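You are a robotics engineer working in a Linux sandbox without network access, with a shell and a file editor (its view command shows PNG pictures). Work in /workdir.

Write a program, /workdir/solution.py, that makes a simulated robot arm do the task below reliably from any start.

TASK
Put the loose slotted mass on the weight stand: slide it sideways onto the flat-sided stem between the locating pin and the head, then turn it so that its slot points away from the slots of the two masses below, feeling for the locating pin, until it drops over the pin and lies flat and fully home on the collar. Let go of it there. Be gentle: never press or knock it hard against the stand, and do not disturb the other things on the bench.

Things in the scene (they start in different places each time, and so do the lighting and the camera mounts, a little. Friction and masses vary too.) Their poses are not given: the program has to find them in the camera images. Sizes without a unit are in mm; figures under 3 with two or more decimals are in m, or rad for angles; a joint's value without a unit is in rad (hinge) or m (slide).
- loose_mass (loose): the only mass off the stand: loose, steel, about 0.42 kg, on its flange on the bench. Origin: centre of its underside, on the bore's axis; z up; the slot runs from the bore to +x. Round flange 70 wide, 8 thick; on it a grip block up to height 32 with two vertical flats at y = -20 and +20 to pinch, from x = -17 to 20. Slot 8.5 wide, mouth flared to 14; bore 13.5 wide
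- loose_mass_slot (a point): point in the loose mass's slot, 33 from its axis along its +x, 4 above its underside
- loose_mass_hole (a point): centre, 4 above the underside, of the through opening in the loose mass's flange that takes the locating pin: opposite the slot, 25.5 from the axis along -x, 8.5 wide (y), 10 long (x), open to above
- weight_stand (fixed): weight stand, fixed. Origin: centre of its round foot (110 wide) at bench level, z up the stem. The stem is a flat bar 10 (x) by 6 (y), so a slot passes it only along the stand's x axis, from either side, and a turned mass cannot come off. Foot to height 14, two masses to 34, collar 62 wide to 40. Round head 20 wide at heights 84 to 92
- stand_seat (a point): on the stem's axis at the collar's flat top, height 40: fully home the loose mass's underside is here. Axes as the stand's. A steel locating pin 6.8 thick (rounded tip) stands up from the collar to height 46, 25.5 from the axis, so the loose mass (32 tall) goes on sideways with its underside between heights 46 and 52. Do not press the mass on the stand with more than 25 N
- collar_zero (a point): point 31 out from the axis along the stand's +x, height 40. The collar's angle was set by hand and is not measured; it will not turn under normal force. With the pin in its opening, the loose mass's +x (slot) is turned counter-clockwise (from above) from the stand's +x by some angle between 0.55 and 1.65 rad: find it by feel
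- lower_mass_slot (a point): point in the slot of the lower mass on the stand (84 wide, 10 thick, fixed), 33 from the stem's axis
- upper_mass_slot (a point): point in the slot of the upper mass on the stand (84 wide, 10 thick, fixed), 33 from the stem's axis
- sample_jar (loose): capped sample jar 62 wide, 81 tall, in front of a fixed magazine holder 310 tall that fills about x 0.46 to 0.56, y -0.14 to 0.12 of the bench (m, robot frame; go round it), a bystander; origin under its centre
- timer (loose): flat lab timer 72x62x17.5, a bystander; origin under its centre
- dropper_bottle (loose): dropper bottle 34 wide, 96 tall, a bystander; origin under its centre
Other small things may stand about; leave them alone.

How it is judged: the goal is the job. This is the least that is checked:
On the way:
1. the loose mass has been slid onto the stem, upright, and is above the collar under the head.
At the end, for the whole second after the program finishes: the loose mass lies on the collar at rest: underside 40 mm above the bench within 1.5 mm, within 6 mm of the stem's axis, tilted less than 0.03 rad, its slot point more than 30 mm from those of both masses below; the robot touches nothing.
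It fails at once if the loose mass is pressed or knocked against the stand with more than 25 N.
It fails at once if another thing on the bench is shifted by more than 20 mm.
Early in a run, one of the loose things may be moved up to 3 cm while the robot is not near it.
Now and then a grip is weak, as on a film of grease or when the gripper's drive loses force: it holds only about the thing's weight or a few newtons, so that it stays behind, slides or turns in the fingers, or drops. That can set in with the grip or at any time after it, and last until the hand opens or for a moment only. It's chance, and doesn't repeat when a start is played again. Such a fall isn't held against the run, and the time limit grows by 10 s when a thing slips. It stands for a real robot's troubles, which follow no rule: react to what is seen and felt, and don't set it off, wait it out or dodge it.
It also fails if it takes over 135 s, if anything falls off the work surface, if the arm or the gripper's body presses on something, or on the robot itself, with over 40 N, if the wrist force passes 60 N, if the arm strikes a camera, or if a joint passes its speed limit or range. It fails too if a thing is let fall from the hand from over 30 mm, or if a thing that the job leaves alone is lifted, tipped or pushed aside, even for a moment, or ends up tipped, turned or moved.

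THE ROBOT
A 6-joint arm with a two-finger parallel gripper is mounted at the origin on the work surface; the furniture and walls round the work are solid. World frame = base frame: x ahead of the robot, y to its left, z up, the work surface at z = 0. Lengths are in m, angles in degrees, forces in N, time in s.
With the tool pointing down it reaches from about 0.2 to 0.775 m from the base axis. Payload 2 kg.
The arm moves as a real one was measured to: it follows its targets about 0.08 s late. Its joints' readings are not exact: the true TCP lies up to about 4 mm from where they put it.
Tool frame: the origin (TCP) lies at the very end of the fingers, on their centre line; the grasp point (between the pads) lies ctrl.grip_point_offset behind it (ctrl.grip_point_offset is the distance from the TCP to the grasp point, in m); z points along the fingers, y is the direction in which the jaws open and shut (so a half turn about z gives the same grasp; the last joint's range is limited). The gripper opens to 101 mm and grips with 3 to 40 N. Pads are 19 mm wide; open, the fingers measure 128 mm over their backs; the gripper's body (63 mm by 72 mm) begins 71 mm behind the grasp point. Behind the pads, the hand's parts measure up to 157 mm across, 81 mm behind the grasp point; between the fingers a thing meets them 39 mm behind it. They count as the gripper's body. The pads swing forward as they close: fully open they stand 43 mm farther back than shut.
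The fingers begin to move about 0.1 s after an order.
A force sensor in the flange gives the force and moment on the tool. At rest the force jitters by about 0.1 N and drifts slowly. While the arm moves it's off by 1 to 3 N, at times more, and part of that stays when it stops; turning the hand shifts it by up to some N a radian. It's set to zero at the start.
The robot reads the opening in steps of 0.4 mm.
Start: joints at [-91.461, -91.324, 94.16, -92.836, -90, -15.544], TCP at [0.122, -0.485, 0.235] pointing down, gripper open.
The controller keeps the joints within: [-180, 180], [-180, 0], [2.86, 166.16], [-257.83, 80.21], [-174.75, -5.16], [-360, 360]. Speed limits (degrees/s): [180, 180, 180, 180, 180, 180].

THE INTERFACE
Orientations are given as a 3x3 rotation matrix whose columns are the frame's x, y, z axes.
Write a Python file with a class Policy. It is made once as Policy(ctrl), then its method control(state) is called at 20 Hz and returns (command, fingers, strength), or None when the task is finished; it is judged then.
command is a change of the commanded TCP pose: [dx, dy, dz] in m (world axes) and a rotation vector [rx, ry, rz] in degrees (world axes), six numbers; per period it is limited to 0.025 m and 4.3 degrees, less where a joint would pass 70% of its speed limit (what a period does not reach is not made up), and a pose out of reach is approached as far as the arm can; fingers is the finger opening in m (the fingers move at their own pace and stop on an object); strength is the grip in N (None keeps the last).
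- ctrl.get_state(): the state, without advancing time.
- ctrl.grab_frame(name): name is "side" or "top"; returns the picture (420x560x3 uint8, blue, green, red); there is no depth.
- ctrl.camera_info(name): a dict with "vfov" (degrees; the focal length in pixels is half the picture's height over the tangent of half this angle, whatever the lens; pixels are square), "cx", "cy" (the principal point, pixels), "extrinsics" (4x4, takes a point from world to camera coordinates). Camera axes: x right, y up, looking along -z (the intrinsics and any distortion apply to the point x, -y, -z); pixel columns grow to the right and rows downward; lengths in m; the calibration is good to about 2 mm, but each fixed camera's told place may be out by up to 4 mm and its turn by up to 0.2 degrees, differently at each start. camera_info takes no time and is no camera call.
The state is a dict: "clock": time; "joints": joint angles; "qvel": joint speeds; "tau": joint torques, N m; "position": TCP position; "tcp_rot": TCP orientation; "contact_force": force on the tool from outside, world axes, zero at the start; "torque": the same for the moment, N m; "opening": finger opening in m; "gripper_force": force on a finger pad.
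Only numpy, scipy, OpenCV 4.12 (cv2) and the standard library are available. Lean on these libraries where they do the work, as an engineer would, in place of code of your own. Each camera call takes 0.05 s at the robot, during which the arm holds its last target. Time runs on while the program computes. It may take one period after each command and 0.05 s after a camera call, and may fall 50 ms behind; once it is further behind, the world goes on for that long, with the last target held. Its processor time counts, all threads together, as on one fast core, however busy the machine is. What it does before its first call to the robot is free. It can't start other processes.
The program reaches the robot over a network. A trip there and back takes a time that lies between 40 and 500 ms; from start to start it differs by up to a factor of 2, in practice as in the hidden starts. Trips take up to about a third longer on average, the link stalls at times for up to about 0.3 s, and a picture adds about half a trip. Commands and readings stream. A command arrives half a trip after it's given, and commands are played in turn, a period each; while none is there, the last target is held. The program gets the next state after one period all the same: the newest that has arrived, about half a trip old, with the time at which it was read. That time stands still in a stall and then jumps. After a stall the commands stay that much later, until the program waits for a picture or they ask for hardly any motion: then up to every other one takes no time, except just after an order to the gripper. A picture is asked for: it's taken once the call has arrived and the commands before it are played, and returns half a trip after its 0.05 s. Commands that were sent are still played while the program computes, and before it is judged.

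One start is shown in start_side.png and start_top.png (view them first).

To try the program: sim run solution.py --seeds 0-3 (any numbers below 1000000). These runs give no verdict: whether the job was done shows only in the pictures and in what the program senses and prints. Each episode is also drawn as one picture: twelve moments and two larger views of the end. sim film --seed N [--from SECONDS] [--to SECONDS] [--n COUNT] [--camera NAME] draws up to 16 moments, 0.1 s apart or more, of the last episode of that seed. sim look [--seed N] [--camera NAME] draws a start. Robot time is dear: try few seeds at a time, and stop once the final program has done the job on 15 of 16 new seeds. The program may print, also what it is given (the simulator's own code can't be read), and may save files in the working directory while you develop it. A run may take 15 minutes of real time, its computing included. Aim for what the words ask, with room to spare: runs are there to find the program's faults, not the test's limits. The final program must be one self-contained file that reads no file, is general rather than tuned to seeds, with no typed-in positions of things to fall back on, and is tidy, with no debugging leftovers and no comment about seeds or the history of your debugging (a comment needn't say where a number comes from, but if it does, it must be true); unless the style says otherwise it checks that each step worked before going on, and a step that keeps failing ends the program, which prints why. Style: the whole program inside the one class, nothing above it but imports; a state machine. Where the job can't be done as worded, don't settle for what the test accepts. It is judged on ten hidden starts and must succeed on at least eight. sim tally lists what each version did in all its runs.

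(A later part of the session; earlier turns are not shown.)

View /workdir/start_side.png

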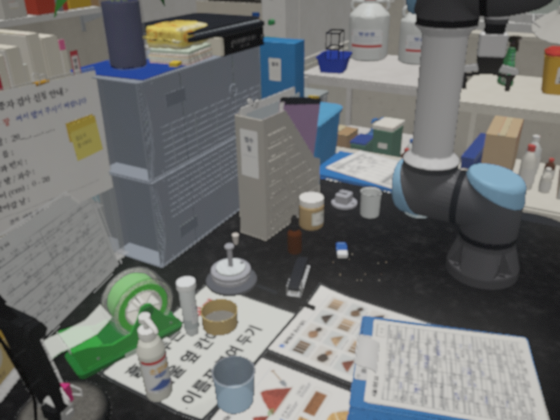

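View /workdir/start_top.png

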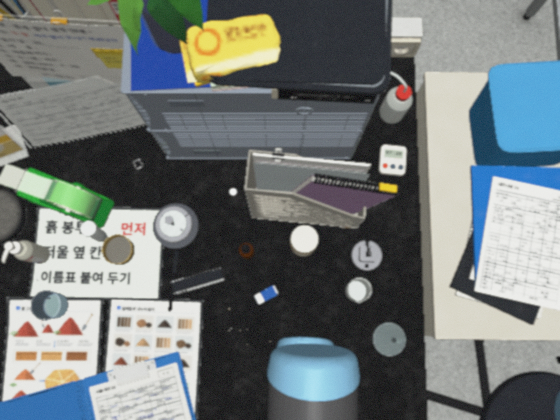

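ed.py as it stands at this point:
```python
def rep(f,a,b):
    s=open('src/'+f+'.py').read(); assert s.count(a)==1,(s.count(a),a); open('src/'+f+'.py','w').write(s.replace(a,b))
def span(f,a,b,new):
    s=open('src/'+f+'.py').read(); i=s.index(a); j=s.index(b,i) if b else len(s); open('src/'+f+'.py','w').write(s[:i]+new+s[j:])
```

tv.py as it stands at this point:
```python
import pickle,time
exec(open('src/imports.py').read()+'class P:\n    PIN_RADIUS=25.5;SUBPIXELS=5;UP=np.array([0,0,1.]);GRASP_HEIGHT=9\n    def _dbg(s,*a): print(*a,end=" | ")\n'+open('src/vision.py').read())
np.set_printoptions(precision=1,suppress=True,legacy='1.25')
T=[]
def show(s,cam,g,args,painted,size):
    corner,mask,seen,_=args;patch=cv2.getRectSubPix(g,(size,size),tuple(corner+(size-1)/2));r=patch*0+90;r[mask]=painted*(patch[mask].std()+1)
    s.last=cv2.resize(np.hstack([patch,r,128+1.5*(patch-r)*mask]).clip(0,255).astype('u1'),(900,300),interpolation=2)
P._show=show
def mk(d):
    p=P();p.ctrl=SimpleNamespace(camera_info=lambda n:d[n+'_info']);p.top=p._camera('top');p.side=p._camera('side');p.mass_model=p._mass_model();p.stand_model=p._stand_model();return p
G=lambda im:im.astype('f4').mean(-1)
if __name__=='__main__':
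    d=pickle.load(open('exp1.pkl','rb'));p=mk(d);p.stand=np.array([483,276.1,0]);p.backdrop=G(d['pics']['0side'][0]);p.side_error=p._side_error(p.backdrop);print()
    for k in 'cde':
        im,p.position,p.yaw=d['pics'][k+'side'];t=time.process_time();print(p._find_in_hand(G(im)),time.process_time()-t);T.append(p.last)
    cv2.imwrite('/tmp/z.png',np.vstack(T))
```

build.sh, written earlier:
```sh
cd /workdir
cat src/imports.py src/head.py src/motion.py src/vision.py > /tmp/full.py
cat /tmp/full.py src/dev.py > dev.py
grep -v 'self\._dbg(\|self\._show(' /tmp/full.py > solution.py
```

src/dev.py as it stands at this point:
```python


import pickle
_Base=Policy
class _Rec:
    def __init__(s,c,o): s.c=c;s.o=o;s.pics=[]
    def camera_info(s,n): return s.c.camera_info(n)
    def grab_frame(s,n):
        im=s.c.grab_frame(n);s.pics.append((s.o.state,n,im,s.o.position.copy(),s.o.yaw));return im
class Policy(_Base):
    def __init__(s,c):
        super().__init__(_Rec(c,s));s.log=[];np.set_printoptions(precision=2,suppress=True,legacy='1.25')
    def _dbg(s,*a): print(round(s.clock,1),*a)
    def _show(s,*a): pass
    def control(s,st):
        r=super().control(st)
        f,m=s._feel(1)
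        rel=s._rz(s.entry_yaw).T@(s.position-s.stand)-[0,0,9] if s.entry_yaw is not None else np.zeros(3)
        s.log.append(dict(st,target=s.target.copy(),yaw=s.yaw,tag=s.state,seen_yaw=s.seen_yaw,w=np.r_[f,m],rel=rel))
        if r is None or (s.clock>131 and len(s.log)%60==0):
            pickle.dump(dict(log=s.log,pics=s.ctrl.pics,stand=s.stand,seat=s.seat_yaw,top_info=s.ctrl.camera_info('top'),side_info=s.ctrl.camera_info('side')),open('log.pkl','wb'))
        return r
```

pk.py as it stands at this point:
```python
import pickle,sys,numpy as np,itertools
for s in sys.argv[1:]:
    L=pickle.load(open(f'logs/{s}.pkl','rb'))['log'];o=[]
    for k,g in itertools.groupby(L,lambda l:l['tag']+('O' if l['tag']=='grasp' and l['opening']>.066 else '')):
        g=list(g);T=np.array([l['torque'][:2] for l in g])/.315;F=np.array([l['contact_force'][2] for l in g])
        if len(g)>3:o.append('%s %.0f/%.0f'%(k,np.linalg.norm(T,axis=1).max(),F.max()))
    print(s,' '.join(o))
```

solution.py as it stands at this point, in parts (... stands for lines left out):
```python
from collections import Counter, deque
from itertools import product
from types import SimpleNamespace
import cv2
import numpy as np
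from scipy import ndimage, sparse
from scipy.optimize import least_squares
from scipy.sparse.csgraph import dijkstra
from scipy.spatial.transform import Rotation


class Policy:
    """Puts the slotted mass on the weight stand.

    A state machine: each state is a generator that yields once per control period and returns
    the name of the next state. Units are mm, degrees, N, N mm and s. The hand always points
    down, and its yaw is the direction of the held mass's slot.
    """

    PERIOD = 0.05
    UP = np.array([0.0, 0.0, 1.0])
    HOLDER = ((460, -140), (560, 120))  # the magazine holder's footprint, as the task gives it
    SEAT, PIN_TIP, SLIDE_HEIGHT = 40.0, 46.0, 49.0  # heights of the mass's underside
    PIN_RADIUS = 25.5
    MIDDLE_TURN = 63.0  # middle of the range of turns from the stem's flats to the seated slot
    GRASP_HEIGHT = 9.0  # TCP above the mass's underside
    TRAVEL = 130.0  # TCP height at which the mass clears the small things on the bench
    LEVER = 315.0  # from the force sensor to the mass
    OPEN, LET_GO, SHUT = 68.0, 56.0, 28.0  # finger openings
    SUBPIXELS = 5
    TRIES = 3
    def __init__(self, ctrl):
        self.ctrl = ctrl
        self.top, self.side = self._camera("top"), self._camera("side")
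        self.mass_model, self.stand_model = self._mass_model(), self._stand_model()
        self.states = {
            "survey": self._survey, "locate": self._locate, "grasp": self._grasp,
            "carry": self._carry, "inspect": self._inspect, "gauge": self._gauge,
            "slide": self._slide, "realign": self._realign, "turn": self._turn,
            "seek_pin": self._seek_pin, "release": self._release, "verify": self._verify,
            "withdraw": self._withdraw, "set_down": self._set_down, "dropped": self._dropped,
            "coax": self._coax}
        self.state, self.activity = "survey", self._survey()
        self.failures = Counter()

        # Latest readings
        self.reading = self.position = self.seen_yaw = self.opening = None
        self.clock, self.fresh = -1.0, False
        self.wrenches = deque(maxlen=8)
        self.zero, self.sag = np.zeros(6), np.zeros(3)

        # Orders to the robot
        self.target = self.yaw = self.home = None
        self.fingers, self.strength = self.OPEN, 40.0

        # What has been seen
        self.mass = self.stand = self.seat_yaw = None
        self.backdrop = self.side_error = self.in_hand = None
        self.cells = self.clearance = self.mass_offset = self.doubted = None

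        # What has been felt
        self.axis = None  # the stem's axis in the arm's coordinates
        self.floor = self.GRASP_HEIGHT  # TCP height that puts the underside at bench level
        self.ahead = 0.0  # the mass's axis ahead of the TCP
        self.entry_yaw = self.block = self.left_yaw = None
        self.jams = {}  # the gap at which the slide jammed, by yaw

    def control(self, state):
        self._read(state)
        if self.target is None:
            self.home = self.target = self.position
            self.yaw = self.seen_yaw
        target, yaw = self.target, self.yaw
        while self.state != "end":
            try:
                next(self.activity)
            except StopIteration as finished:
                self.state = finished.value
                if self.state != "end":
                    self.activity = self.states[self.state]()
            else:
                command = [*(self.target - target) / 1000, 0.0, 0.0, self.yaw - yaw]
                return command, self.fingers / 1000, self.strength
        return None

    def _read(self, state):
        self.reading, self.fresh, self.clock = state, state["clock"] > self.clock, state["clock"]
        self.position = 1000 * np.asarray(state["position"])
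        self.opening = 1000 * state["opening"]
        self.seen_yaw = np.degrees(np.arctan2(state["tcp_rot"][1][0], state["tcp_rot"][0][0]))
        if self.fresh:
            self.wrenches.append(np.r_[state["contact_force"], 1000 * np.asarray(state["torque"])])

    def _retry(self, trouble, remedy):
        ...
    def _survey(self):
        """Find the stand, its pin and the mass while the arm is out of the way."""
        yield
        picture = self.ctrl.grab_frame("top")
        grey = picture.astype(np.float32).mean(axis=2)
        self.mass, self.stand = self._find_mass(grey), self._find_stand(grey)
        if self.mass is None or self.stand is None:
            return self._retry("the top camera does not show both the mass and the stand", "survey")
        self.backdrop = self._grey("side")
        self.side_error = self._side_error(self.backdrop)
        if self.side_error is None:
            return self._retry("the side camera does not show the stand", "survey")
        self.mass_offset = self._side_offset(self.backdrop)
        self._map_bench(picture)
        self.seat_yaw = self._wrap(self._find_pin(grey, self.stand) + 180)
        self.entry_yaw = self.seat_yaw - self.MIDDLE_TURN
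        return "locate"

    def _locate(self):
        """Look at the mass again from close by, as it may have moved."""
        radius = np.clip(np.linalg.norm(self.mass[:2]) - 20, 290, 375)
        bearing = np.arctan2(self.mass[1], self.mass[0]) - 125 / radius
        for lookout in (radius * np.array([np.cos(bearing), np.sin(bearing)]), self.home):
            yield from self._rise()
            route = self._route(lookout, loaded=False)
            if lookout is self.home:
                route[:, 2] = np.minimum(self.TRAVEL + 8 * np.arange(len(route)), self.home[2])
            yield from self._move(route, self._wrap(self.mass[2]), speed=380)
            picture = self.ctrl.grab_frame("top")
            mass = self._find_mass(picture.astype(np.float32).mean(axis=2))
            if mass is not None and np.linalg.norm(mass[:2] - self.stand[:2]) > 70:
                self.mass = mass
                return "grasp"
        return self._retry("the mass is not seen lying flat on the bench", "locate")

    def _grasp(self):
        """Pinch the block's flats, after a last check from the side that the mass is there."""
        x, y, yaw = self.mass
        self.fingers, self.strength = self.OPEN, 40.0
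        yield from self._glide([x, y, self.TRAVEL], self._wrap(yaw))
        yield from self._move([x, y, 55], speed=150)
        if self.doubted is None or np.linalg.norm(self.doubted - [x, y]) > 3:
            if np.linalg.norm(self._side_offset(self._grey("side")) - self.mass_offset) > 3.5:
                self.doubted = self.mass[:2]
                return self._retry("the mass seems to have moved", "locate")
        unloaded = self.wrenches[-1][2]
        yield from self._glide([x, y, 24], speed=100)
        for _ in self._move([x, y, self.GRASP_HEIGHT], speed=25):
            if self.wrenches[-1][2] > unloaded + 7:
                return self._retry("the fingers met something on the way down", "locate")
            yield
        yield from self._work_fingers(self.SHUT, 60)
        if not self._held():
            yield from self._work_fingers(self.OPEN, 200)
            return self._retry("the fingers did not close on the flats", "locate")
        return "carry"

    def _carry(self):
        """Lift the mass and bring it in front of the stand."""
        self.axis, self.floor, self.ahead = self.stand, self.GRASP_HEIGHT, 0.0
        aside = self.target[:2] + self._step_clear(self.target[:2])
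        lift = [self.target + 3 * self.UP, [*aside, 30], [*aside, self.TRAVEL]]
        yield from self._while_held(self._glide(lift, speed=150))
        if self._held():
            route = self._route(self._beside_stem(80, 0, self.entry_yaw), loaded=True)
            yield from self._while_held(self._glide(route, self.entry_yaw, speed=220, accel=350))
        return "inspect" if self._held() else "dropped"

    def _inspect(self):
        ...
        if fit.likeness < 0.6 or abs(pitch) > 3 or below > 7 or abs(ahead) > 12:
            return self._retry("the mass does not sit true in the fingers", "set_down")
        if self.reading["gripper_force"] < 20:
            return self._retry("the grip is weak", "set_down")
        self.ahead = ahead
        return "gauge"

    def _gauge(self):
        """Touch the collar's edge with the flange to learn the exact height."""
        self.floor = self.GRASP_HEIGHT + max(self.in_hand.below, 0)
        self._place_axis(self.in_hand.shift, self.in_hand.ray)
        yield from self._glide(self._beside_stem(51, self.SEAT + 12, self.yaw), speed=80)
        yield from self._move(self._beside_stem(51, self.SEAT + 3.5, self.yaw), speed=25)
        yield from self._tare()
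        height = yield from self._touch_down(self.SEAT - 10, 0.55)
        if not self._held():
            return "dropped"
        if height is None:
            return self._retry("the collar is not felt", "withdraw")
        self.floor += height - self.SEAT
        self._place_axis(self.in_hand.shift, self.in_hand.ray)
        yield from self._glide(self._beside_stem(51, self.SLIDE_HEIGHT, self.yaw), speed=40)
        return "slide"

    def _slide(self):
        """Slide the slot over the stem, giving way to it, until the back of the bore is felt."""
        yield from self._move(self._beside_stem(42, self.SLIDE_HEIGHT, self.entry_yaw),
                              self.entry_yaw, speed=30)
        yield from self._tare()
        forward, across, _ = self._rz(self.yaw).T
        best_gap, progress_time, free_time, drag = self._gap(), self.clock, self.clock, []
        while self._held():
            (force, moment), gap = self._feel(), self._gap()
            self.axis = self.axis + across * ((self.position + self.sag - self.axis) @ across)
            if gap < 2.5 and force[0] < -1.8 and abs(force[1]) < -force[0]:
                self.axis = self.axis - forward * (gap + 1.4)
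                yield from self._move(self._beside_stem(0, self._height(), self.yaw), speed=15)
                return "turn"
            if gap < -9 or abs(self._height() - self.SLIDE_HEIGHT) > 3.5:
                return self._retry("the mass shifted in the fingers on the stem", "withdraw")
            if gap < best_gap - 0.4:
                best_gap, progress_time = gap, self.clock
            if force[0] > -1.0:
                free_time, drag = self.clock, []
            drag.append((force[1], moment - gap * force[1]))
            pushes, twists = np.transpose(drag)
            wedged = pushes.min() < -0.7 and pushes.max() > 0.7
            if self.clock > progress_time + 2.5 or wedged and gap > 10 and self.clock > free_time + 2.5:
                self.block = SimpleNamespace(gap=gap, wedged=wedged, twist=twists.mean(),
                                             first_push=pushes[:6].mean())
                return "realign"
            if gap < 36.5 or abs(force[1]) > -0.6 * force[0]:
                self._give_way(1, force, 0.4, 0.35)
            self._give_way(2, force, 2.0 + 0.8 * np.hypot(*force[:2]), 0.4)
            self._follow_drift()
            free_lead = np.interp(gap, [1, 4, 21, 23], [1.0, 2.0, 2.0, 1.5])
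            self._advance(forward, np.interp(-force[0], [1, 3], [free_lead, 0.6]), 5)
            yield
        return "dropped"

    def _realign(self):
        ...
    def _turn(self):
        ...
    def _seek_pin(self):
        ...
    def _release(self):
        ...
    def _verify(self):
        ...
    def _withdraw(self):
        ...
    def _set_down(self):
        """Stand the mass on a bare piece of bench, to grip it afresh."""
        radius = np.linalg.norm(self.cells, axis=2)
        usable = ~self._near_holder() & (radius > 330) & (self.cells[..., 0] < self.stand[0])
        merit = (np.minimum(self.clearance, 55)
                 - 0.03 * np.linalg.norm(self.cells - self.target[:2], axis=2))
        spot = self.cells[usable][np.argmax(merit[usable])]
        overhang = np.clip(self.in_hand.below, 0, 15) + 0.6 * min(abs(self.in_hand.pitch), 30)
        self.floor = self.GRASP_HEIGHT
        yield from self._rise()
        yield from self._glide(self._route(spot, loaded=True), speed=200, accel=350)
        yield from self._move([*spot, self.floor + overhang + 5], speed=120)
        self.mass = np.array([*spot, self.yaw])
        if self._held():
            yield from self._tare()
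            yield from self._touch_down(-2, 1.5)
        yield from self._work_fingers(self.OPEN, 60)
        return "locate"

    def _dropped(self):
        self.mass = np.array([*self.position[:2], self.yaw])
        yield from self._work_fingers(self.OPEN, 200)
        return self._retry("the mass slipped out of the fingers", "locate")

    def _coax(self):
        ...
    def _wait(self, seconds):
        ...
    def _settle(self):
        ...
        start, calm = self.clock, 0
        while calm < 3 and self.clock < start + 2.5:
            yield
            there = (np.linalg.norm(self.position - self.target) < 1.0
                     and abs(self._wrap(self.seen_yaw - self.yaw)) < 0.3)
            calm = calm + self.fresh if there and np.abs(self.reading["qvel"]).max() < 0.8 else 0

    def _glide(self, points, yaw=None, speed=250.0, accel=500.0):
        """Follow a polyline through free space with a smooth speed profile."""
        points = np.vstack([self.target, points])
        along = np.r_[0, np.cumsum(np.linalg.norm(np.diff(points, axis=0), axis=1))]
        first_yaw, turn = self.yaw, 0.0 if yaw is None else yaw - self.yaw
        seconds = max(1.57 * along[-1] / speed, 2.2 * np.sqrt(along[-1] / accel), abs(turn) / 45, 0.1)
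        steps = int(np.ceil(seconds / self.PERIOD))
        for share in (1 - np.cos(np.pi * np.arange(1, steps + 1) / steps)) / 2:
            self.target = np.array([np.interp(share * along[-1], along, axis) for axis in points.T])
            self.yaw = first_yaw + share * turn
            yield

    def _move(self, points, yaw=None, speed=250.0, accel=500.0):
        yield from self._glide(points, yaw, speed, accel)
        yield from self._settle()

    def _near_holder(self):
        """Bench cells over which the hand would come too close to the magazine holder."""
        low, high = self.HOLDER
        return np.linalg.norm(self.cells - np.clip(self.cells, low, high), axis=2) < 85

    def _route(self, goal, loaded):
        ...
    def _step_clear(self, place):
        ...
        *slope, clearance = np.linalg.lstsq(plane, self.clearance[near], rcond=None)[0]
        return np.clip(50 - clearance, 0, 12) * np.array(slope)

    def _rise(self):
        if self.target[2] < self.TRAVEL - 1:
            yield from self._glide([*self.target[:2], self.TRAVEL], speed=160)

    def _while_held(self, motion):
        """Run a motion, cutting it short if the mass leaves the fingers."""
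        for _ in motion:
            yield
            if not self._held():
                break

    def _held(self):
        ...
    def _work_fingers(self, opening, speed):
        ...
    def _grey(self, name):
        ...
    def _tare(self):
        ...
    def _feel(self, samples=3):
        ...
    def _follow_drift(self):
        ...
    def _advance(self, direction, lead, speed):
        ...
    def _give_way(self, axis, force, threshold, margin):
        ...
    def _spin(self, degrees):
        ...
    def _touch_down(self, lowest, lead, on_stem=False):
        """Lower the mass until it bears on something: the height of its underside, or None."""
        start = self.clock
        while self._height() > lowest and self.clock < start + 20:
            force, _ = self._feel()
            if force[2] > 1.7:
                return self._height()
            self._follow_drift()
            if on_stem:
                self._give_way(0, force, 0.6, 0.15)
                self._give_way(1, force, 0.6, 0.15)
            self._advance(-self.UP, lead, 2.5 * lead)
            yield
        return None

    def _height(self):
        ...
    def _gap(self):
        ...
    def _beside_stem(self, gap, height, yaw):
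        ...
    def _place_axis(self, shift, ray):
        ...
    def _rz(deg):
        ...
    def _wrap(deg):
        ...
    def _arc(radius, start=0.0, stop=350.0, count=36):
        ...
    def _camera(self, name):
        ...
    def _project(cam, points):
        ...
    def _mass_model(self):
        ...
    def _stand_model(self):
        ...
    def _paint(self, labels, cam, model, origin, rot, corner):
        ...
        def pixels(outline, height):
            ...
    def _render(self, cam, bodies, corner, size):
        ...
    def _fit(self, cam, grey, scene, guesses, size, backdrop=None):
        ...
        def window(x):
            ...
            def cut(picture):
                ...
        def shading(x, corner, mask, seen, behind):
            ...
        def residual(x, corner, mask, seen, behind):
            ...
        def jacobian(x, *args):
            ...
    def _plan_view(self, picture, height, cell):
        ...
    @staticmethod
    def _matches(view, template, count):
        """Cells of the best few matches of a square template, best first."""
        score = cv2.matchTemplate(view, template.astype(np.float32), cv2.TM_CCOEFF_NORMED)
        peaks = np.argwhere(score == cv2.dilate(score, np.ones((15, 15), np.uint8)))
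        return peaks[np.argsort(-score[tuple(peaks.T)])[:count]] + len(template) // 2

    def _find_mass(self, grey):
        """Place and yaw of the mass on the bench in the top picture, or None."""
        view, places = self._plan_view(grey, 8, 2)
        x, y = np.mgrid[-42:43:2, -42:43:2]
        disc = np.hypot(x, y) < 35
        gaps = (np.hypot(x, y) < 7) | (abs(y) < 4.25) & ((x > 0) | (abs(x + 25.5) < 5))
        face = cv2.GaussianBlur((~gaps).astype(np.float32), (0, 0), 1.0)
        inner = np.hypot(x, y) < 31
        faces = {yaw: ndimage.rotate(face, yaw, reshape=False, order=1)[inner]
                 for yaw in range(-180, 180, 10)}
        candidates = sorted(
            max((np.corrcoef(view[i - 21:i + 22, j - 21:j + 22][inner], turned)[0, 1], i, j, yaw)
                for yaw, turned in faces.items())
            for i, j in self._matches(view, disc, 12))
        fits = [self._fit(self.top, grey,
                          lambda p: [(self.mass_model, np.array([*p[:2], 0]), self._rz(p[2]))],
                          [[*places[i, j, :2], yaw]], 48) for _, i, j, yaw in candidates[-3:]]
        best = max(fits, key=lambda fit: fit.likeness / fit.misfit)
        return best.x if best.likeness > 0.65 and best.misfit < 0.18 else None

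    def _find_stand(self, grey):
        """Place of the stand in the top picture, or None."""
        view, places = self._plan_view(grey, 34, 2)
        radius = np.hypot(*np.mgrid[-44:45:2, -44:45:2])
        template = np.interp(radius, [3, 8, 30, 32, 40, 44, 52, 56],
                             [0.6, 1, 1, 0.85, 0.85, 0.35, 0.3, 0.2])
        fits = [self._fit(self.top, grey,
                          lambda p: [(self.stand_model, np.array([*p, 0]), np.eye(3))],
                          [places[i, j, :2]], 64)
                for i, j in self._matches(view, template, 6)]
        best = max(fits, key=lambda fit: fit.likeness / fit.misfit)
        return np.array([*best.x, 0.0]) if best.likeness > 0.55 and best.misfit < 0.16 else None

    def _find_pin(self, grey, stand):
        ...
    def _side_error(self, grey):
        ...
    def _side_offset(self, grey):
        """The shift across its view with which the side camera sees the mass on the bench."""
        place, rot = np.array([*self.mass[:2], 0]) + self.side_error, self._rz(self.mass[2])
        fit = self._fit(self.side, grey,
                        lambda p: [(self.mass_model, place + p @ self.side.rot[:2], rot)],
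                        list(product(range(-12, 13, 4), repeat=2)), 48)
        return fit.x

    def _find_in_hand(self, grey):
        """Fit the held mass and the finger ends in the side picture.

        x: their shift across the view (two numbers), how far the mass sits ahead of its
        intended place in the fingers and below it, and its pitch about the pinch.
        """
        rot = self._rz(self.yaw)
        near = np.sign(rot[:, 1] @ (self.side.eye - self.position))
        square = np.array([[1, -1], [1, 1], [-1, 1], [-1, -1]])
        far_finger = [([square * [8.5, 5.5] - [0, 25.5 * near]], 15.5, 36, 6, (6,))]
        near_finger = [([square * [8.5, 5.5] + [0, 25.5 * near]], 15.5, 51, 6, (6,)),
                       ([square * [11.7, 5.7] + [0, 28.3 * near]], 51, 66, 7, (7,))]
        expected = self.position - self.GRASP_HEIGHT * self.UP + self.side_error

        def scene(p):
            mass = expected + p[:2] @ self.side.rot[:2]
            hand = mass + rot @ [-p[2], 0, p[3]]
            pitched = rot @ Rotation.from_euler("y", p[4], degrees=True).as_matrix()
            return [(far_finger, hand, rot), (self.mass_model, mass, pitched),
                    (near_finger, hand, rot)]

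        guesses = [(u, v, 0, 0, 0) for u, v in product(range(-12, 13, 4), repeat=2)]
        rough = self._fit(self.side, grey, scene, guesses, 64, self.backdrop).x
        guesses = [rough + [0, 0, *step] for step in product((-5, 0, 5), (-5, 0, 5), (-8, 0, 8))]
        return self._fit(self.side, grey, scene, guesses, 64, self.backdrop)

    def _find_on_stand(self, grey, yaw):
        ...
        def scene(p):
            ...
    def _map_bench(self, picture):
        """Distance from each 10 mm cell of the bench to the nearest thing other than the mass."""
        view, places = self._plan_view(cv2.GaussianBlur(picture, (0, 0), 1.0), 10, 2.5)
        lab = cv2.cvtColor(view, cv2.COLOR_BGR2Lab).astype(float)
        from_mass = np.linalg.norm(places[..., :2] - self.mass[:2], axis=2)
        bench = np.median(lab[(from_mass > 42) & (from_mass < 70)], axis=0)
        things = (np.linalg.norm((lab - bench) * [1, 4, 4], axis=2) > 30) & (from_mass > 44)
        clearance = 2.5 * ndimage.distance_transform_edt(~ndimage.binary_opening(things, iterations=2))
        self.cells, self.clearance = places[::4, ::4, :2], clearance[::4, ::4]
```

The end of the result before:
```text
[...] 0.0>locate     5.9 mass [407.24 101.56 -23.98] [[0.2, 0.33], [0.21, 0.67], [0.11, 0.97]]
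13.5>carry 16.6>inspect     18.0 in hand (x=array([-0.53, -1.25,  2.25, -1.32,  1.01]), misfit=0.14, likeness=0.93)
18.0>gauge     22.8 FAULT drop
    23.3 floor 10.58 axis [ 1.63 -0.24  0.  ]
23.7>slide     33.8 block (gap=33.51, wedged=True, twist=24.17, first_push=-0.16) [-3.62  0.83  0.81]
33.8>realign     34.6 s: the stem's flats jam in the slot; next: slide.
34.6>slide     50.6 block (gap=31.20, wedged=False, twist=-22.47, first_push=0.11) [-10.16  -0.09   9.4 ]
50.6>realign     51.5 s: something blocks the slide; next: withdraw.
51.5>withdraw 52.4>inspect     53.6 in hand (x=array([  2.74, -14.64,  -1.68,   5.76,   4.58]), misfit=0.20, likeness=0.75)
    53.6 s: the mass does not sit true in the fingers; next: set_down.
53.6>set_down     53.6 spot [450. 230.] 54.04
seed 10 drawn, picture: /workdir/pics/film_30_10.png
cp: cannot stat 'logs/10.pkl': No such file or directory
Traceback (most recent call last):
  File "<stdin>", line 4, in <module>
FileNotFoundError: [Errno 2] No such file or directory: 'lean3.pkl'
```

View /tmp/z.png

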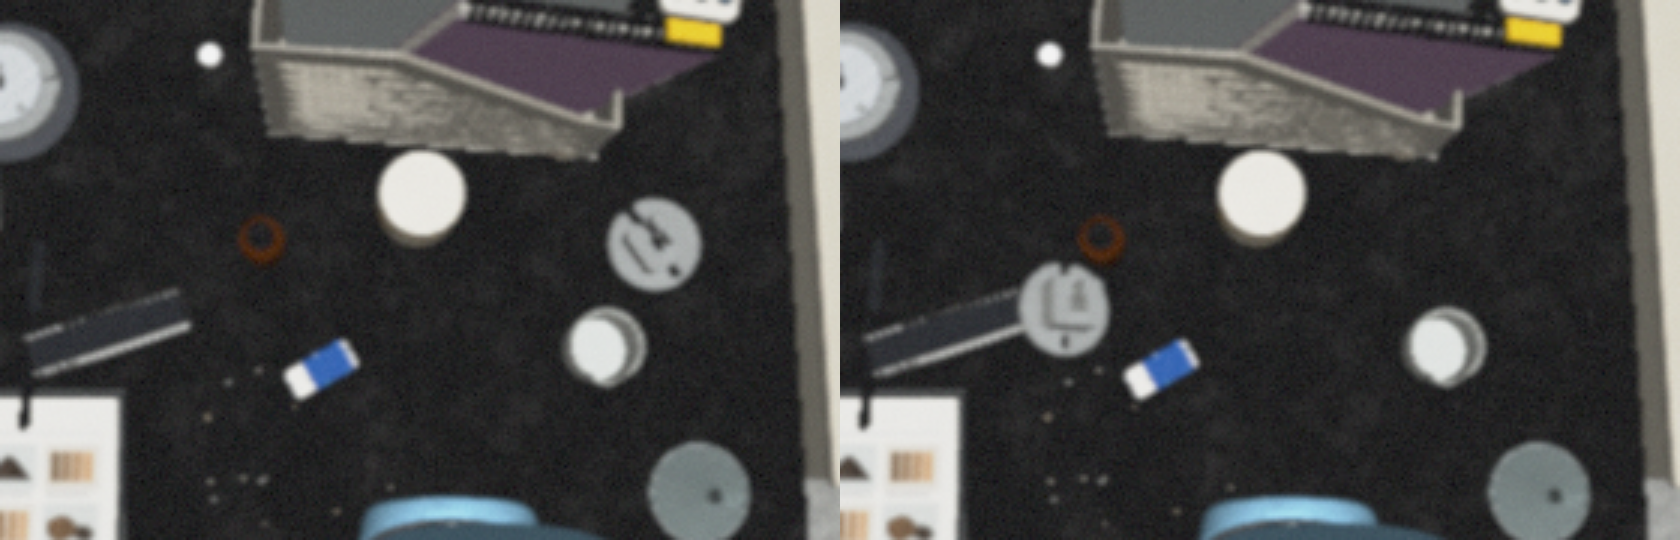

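```bash
cd /workdir; python3 - <<'E'
import pickle,cv2,numpy as np,glob,os
d=pickle.load(open('lean2.pkl','rb'));P=[p for p in d['pics'] if p[1]=='top']
T=[cv2.resize(P[-1][2][160:300,110:250],(560,560),interpolation=2)]
for n in ('29_4','30_10'):
    f=cv2.imread(f'pics/film_{n}.png');T.append(cv2.resize(f[860:1020,780:940],(560,560),interpolation=2))
cv2.imwrite('/tmp/z.png',np.hstack(T))
np.set_printoptions(precision=1,suppress=True)
for l in d['log']:
    if 26.8<l['clock']<27.7: print('%.2f'%l['clock'],l['w'],round(l['opening']*1e3,1),round(l['gripper_force'],1))
E
sim film --seed 10 --from 22 --to 57.7 --n 4 --camera side
```

View /tmp/z.png

View /workdir/pics/part_3_10.png

```text
26.82 [ -0.1  -0.   -0.1 -10.3] 39.1 38.1
26.87 [-0.1  0.  -0.1 -4.2] 39.1 38.1
26.92 [-0.   0.   0.  -8.3] 39.1 38.1
26.93 [-0.   0.   0.1 -6.4] 39.1 38.1
26.98 [-0.   0.   0.2 -8.7] 39.1 38.1
27.08 [  0.    0.    4.2 -17.2] 41.9 0.0
27.13 [ 0.  -0.1  3.8  2. ] 41.9 0.0
27.18 [-0.1 -0.1  4.2 -2.8] 41.9 0.0
27.23 [ 0.  -0.   4.4  7.8] 41.9 0.0
27.27 [ 0.  -0.   4.4  5.4] 41.9 0.0
27.32 [ 0.  -0.   4.6  4.9] 41.9 0.0
27.38 [-0.  -0.   4.3 -2.6] 41.9 0.0
27.43 [ 0.1 -0.   4.   1.2] 36.9 0.0
27.48 [ 0.  -0.   4.  -1.5] 30.5 0.0
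27.53 [ 0.  -0.   4.3  2.8] 28.0 0.0
27.54 [-0.   0.   4.4  1. ] 28.0 0.0
27.58 [-0.  -0.   4.4  7.3] 28.0 0.0
27.63 [-0.  -0.   4.1 -5. ] 28.0 0.0
picture: /workdir/pics/part_3_10.png
```

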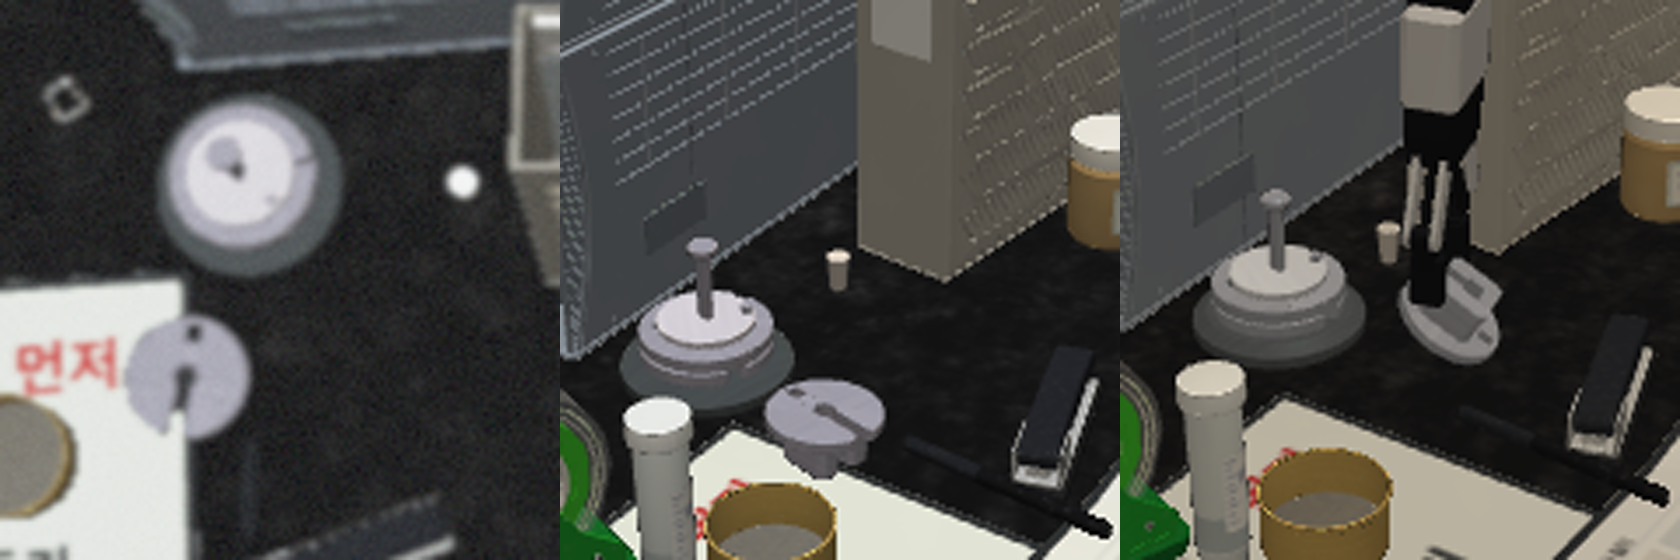

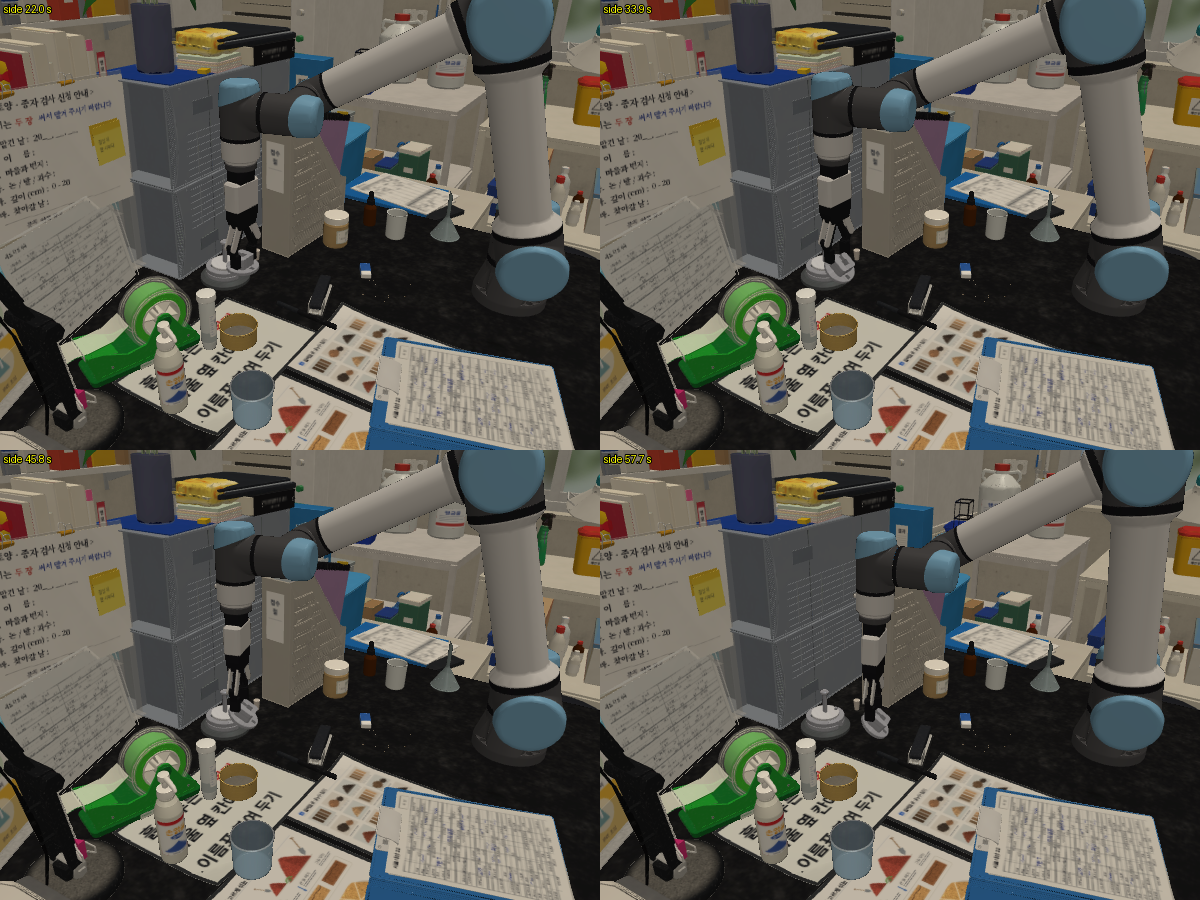

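```bash
cd /workdir; python3 - <<'E'
from ed import *
span('vision','    def _find_mass(','    def _find_stand(','''    def _mass_pose(self, x):
        """Origin and rotation of a mass on the bench from x, y, yaw and, if it leans, its tilt."""
        tilt = Rotation.from_rotvec([*x[3:], 0] if len(x) > 3 else [0, 0, 0], degrees=True)
        return np.array([*x[:2], 35 * np.sin(tilt.magnitude())]), tilt.as_matrix() @ self._rz(x[2])

    def _find_mass(self, grey, bare=None):
        """The mass in the top picture, as _mass_pose takes it; None if unseen or upside down.

        bare is a picture of the bench without the mass, if there is one.
        """
        view, places = self._plan_view(grey, 8, 2)
        discs = view if bare is None else self._plan_view(np.minimum(abs(grey - bare), 40), 8, 2)[0]
        x, y = np.mgrid[-42:43:2, -42:43:2]
        gaps = (np.hypot(x, y) < 7) | (abs(y) < 4.25) & ((x > 0) | (abs(x + 25.5) < 5))
        face = cv2.GaussianBlur((~gaps).astype(np.float32), (0, 0), 1.0)
        inner = np.hypot(x, y) < 31
        faces = {yaw: ndimage.rotate(face, yaw, reshape=False, order=1)[inner]
                 for yaw in range(-180, 180, 10)}
        candidates = sorted(
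            max((np.corrcoef(view[i - 21:i + 22, j - 21:j + 22][inner], turned)[0, 1], i, j, yaw)
                for yaw, turned in faces.items())
            for i, j in self._matches(discs, np.hypot(x, y) < 35, 12 if bare is None else 2))

        def fit(model, guesses):
            return self._fit(self.top, grey, lambda p: [(model, *self._mass_pose(p))], guesses, 48,
                             bare)

        best = max((fit(self.mass_model, [[*places[i, j, :2], yaw]])
                    for _, i, j, yaw in candidates[-3:]), key=lambda f: f.likeness / f.misfit)
        if bare is not None and best.likeness < 0.9:
            flipped = fit([(self.mass_model[0][0], 24, 32, 1, (2,))], [best.x])
            leaning = fit(self.mass_model,
                          [[*best.x, *tilt] for tilt in product(range(-30, 31, 10), repeat=2)])
            self._dbg("lean?", best, leaning, flipped)
            if leaning.likeness > best.likeness + 0.08:
                best = leaning
            if flipped.misfit < best.misfit or np.linalg.norm(best.x[3:]) > 40:
                return None
        self._dbg("mass", best)
        return best.x if best.likeness > 0.7 and best.misfit < 0.18 else None

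''')
rep('vision','''        return self._fit(self.side, grey, scene, guesses, 64, self.backdrop)

''','''        fit = self._fit(self.side, grey, scene, guesses, 64, self.backdrop)
        if fit.misfit < 0.17:
            return fit
        slips = product(range(-24, 25, 8), range(0, 25, 8), range(-45, 46, 15))
        guesses = [(*self.side.rot[:2] @ rot @ [ahead, 0, -below], ahead, below, pitch)
                   for ahead, below, pitch in slips]
        slipped = self._fit(self.side, grey, scene, guesses, 80, self.backdrop)
        return min(fit, slipped, key=lambda f: f.misfit)

''')
rep('vision','''        """Distance from each 10 mm cell of the bench to the nearest thing other than the mass."""
''','''        """Picture the bench without the mass, and find each cell's distance from other things."""
        self.bare = picture.astype(np.float32).mean(axis=2)
        rim = self._project(self.top, np.insert(self._arc(42) + self.mass[:2], 2, 8, axis=1))
        rim = np.round(rim).astype(np.int32)
        cv2.fillConvexPoly(self.bare, rim, float(np.median(self.bare[rim[:, 1], rim[:, 0]])))

''')
rep('head','''            picture = self.ctrl.grab_frame("top")
            mass = self._find_mass(picture.astype(np.float32).mean(axis=2))
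''','''            mass = self._find_mass(self._grey("top"), self.bare)
''')
rep('head','is not seen lying flat on the bench','is not seen right way up on the bench')
rep('head','self.backdrop = self.side_error','self.bare = self.backdrop = self.side_error')
rep('head','''        self.fingers, self.strength = self.OPEN, 40.0

''','''        self.lean = np.zeros(3)  # the hand's tilt, as a rotation vector
        self.fingers, self.strength = self.OPEN, 40.0

''')
rep('head','target, yaw = self.target, self.yaw','target, attitude = self.target, self._attitude()')
rep('head','''                command = [*(self.target - target) / 1000, 0.0, 0.0, self.yaw - yaw]
                return command, self.fingers / 1000, self.strength
        return None
''','''                turn = (self._attitude() * attitude.inv()).as_rotvec(degrees=True)
                return [*(self.target - target) / 1000, *turn], self.fingers / 1000, self.strength
        return None

    def _attitude(self):
        return (Rotation.from_rotvec(self.lean, degrees=True)
                * Rotation.from_euler("z", self.yaw, degrees=True))
''')
rep('head','''The hand always points
    down, and its yaw is the direction of the held mass's slot.''','''The hand points down,
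    unless it picks up a leaning mass, and its yaw is the direction of the held mass's slot.''')
rep('head','''        if self.fresh:
''','''        self.grip_faltered |= state["gripper_force"] < self.FIRM
        if self.fresh:
''')
rep('head','''        self.clock, self.fresh = -1.0, False
''','''        self.clock, self.fresh = -1.0, False
        self.grip_faltered = False  # since the mass was last inspected
''')
rep('head','''    SUBPIXELS''','''    FIRM = 30.0  # least pad force of a sound 40 N grip
    SUBPIXELS''')
span('head','        x, y, yaw = self.mass\n','            if self.wrenches[-1][2] >','''        origin, rot = self._mass_pose(self.mass)
        lean = np.r_[self.mass[3:], 0, 0, 0][:3]
        self.fingers, self.strength = self.OPEN, 40.0
        if np.linalg.norm((origin - self.target)[:2]) > 170:
            yield from self._glide(self._route(origin, loaded=False), speed=380)
        yield from self._glide([*origin[:2], self.TRAVEL], self._wrap(self.mass[2]))
        yield from self._move(origin + 55 * rot[:, 2], speed=150, lean=lean)
        if self.doubted is None or np.linalg.norm(self.doubted - origin) > 3:
            if np.linalg.norm(self._side_offset(self._grey("side")) - self.mass_offset) > 3.5:
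                self.doubted = origin
                return self._retry("the mass seems to have moved", "locate")
        unloaded = self.wrenches[-1][2]
        yield from self._glide(origin + 24 * rot[:, 2], speed=100)
        for _ in self._move(origin + self.GRASP_HEIGHT * rot[:, 2], speed=25):
''')
span('head','        lift = [self','    def _gauge','''        lift = [self.target + 3 * self.UP, [*aside, self.target[2] + 20], [*aside, self.TRAVEL]]
        yield from self._while_held(self._glide(lift, speed=150))
        if self._held():
            route = self._route(self._beside_stem(80, 0, self.entry_yaw), loaded=True)
            yield from self._while_held(
                self._glide(route, self.entry_yaw, speed=220, accel=350, lean=np.zeros(3)))
        return "inspect" if self._held() else "dropped"

    def _inspect(self):
        """See where the mass is relative to the stand, and whether it sits true in the fingers."""
        place = self._beside_stem(80, 70, self.entry_yaw)
        yield from self._while_held(self._move(place, self.entry_yaw, speed=120))
        if not self._held():
            return "dropped"
        self.grip_faltered = self.reading["gripper_force"] < self.FIRM
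        fit = self._find_in_hand(self._grey("side"))
        self._dbg("in hand", fit)
        ahead, below, pitch = fit.x[2:]
        clear = fit.likeness > 0.6 and fit.misfit < 0.185
        overhang = max(below, 0) + 0.75 * abs(pitch) if clear else 50
        self.in_hand = SimpleNamespace(shift=fit.x[:2] @ self.side.rot[:2], below=below,
                                       overhang=min(overhang, 50), ray=place - self.side.eye)
        if not clear or abs(pitch) > 3 or below > 7 or abs(ahead) > 13:
            return self._retry("the mass does not sit true in the fingers", "set_down")
        if self.grip_faltered:
            return self._retry("the grip is weak", "set_down")
        self.ahead = ahead
        return "gauge"

''')
rep('head','''        if height is None:
''','''        if self.grip_faltered:
            return self._retry("the grip faltered", "withdraw")
        if height is None:
''')
rep('head','''        yield from self._tare()
        height = yield from self._touch_down(self.SEAT - 10, 0.55)
''','''        yield from self._tare()
        height = None if self.grip_faltered else (yield from self._touch_down(self.SEAT - 10, 0.55))
''')
rep('head','''            if gap < -9 or''','''            if self.grip_faltered and gap > 26:
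                return self._retry("the grip faltered", "withdraw")
            if gap < -9 or''')
span('head','        overhang = np.clip(self.in_hand','    def _dropped','''        self.floor = self.GRASP_HEIGHT
        yield from self._rise()
        yield from self._glide(self._route(spot, loaded=True), speed=200, accel=350)
        yield from self._move([*spot, self.floor + self.in_hand.overhang + 8], speed=120)
        self.mass = np.array([*spot, self.yaw])
        if self._held():
            yield from self._tare()
            yield from self._touch_down(-2, 1.6)
            self.target = self.position + self.sag
        yield from self._work_fingers(self.OPEN + 12, 80)
        return "locate"

''')
rep('vision',"place, rot = np.array([*self.mass[:2], 0]) + self.side_error, self._rz(self.mass[2])","place, rot = self._mass_pose(self.mass)\n        place += self.side_error")
span('motion','    def _glide','    def _near_holder','''    def _glide(self, points, yaw=None, speed=250.0, accel=500.0, lean=None):
        """Follow a polyline through free space with a smooth speed profile."""
        points = np.vstack([self.target, points])
        along = np.r_[0, np.cumsum(np.linalg.norm(np.diff(points, axis=0), axis=1))]
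        first_yaw, turn = self.yaw, 0.0 if yaw is None else yaw - self.yaw
        first_lean, tilt = self.lean, np.zeros(3) if lean is None else lean - self.lean
        seconds = max(1.57 * along[-1] / speed, 2.2 * np.sqrt(along[-1] / accel),
                      abs(turn) / 45 + np.linalg.norm(tilt) / 20, 0.1)
        steps = int(np.ceil(seconds / self.PERIOD))
        for share in (1 - np.cos(np.pi * np.arange(1, steps + 1) / steps)) / 2:
            self.target = np.array([np.interp(share * along[-1], along, axis) for axis in points.T])
            self.yaw, self.lean = first_yaw + share * turn, first_lean + share * tilt
            yield

    def _move(self, *args, **options):
        yield from self._glide(*args, **options)
        yield from self._settle()

''')
span('motion','        if self.target[2] < self.TRAVEL - 1','    def _while_held','''        if self.target[2] < self.TRAVEL - 1 or self.lean.any():
            yield from self._glide([*self.target[:2], self.TRAVEL], speed=160, lean=np.zeros(3))

''')
rep('motion','while self._height() > lowest and self.clock','while self._held() and self._height() > lowest and self.clock')
rep('dev',"if r is None or (","if r is None or (DUMP and len(s.log)>2 and s.log[-2]['tag']!=s.state and s.state in('set_down','locate','grasp')) or (")
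rep('dev',"_Base=Policy","_Base=Policy;DUMP=True")
E
sh build.sh; cat > t2.py <<'E'
from tv import *
import glob
for n in ['lean1.pkl','lean2.pkl']+[f'logs/{s}.pkl' for s in (0,1,3,5,6,9,11)]:
    d=pickle.load(open(n,'rb'));p=mk(d);Q=[q for q in d['pics'] if q[1]=='top'];p.mass=p._find_mass(G(Q[0][2]));p._map_bench(Q[0][2])
    t=time.process_time();print(p._find_mass(G(Q[-1][2]),p.bare),time.process_time()-t)
E
OMP_NUM_THREADS=1 python3 t2.py | sed -E 's/([0-9]\.[0-9]{3})[0-9]+/\1/g;s/namespace//g'
```

```text
mass (x=array([ 391.2, -180.2,   34. ]), misfit=0.112, likeness=0.965) | lean? (x=array([398.3, 434.5, 125. ]), misfit=0.150, likeness=0.039) (x=array([397.5, 431.7, 123.1, -16.8,  11.9]), misfit=0.145, likeness=0.034) (x=array([398.1, 430.3, 123. ]), misfit=0.152, likeness=0.002) | mass (x=array([398.3, 434.5, 125. ]), misfit=0.150, likeness=0.039) | None 0.438
mass (x=array([397.1, 125.6,  32.5]), misfit=0.108, likeness=0.972) | lean? (x=array([439.5, 333.6, 170.3]), misfit=0.142, likeness=0.190) (x=array([439.5, 333.6, 170.3,   0. ,   0. ]), misfit=0.142, likeness=0.190) (x=array([435.8, 329.1, 168.7]), misfit=0.119, likeness=0.348) | None 0.367
mass (x=array([ 387.9, -166.1,   22.6]), misfit=0.123, likeness=0.920) | mass (x=array([ 390.7, -183.2,   24.1]), misfit=0.113, likeness=0.947) | [ 390.7 -183.2   24.1] 0.195
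mass (x=array([ 394.1, -186.8,  -26.3]), misfit=0.111, likeness=0.941) | mass (x=array([ 417.2, -196.8,  -25.6]), misfit=0.113, likeness=0.933) | [ 417.2 -196.8  -25.6] 0.197
mass (x=array([ 394.3, -169.5,  -15.3]), misfit=0.119, likeness=0.924) | mass (x=array([ 415.3, -177.6,  -16.4]), misfit=0.125, likeness=0.909) | [ 415.3 -177.6  -16.4] 0.215
mass (x=array([ 399. , -155.6,   -8.8]), misfit=0.121, likeness=0.939) | mass (x=array([ 373.3, -143.8,   -9.3]), misfit=0.145, likeness=0.930) | [ 373.3 -143.8   -9.3] 0.115
mass (x=array([ 400.2, -160.6,  -30.5]), misfit=0.108, likeness=0.964) | mass (x=array([ 423.7, -163.2,  -30.6]), misfit=0.103, likeness=0.967) | [ 423.7 -163.2  -30.6] 0.137
mass (x=array([408.2, 129.6, -12.5]), misfit=0.123, likeness=0.948) | mass (x=array([426.7, 137.6, -11.3]), misfit=0.130, likeness=0.935) | [426.7 137.6 -11.3] 0.156
mass (x=array([ 383.7, -202.4,   11.3]), misfit=0.105, likeness=0.941) | mass (x=array([ 375.2, -176.9,   11.2]), misfit=0.106, likeness=0.952) | [ 375.2 -176.9   11.2] 0.190
```

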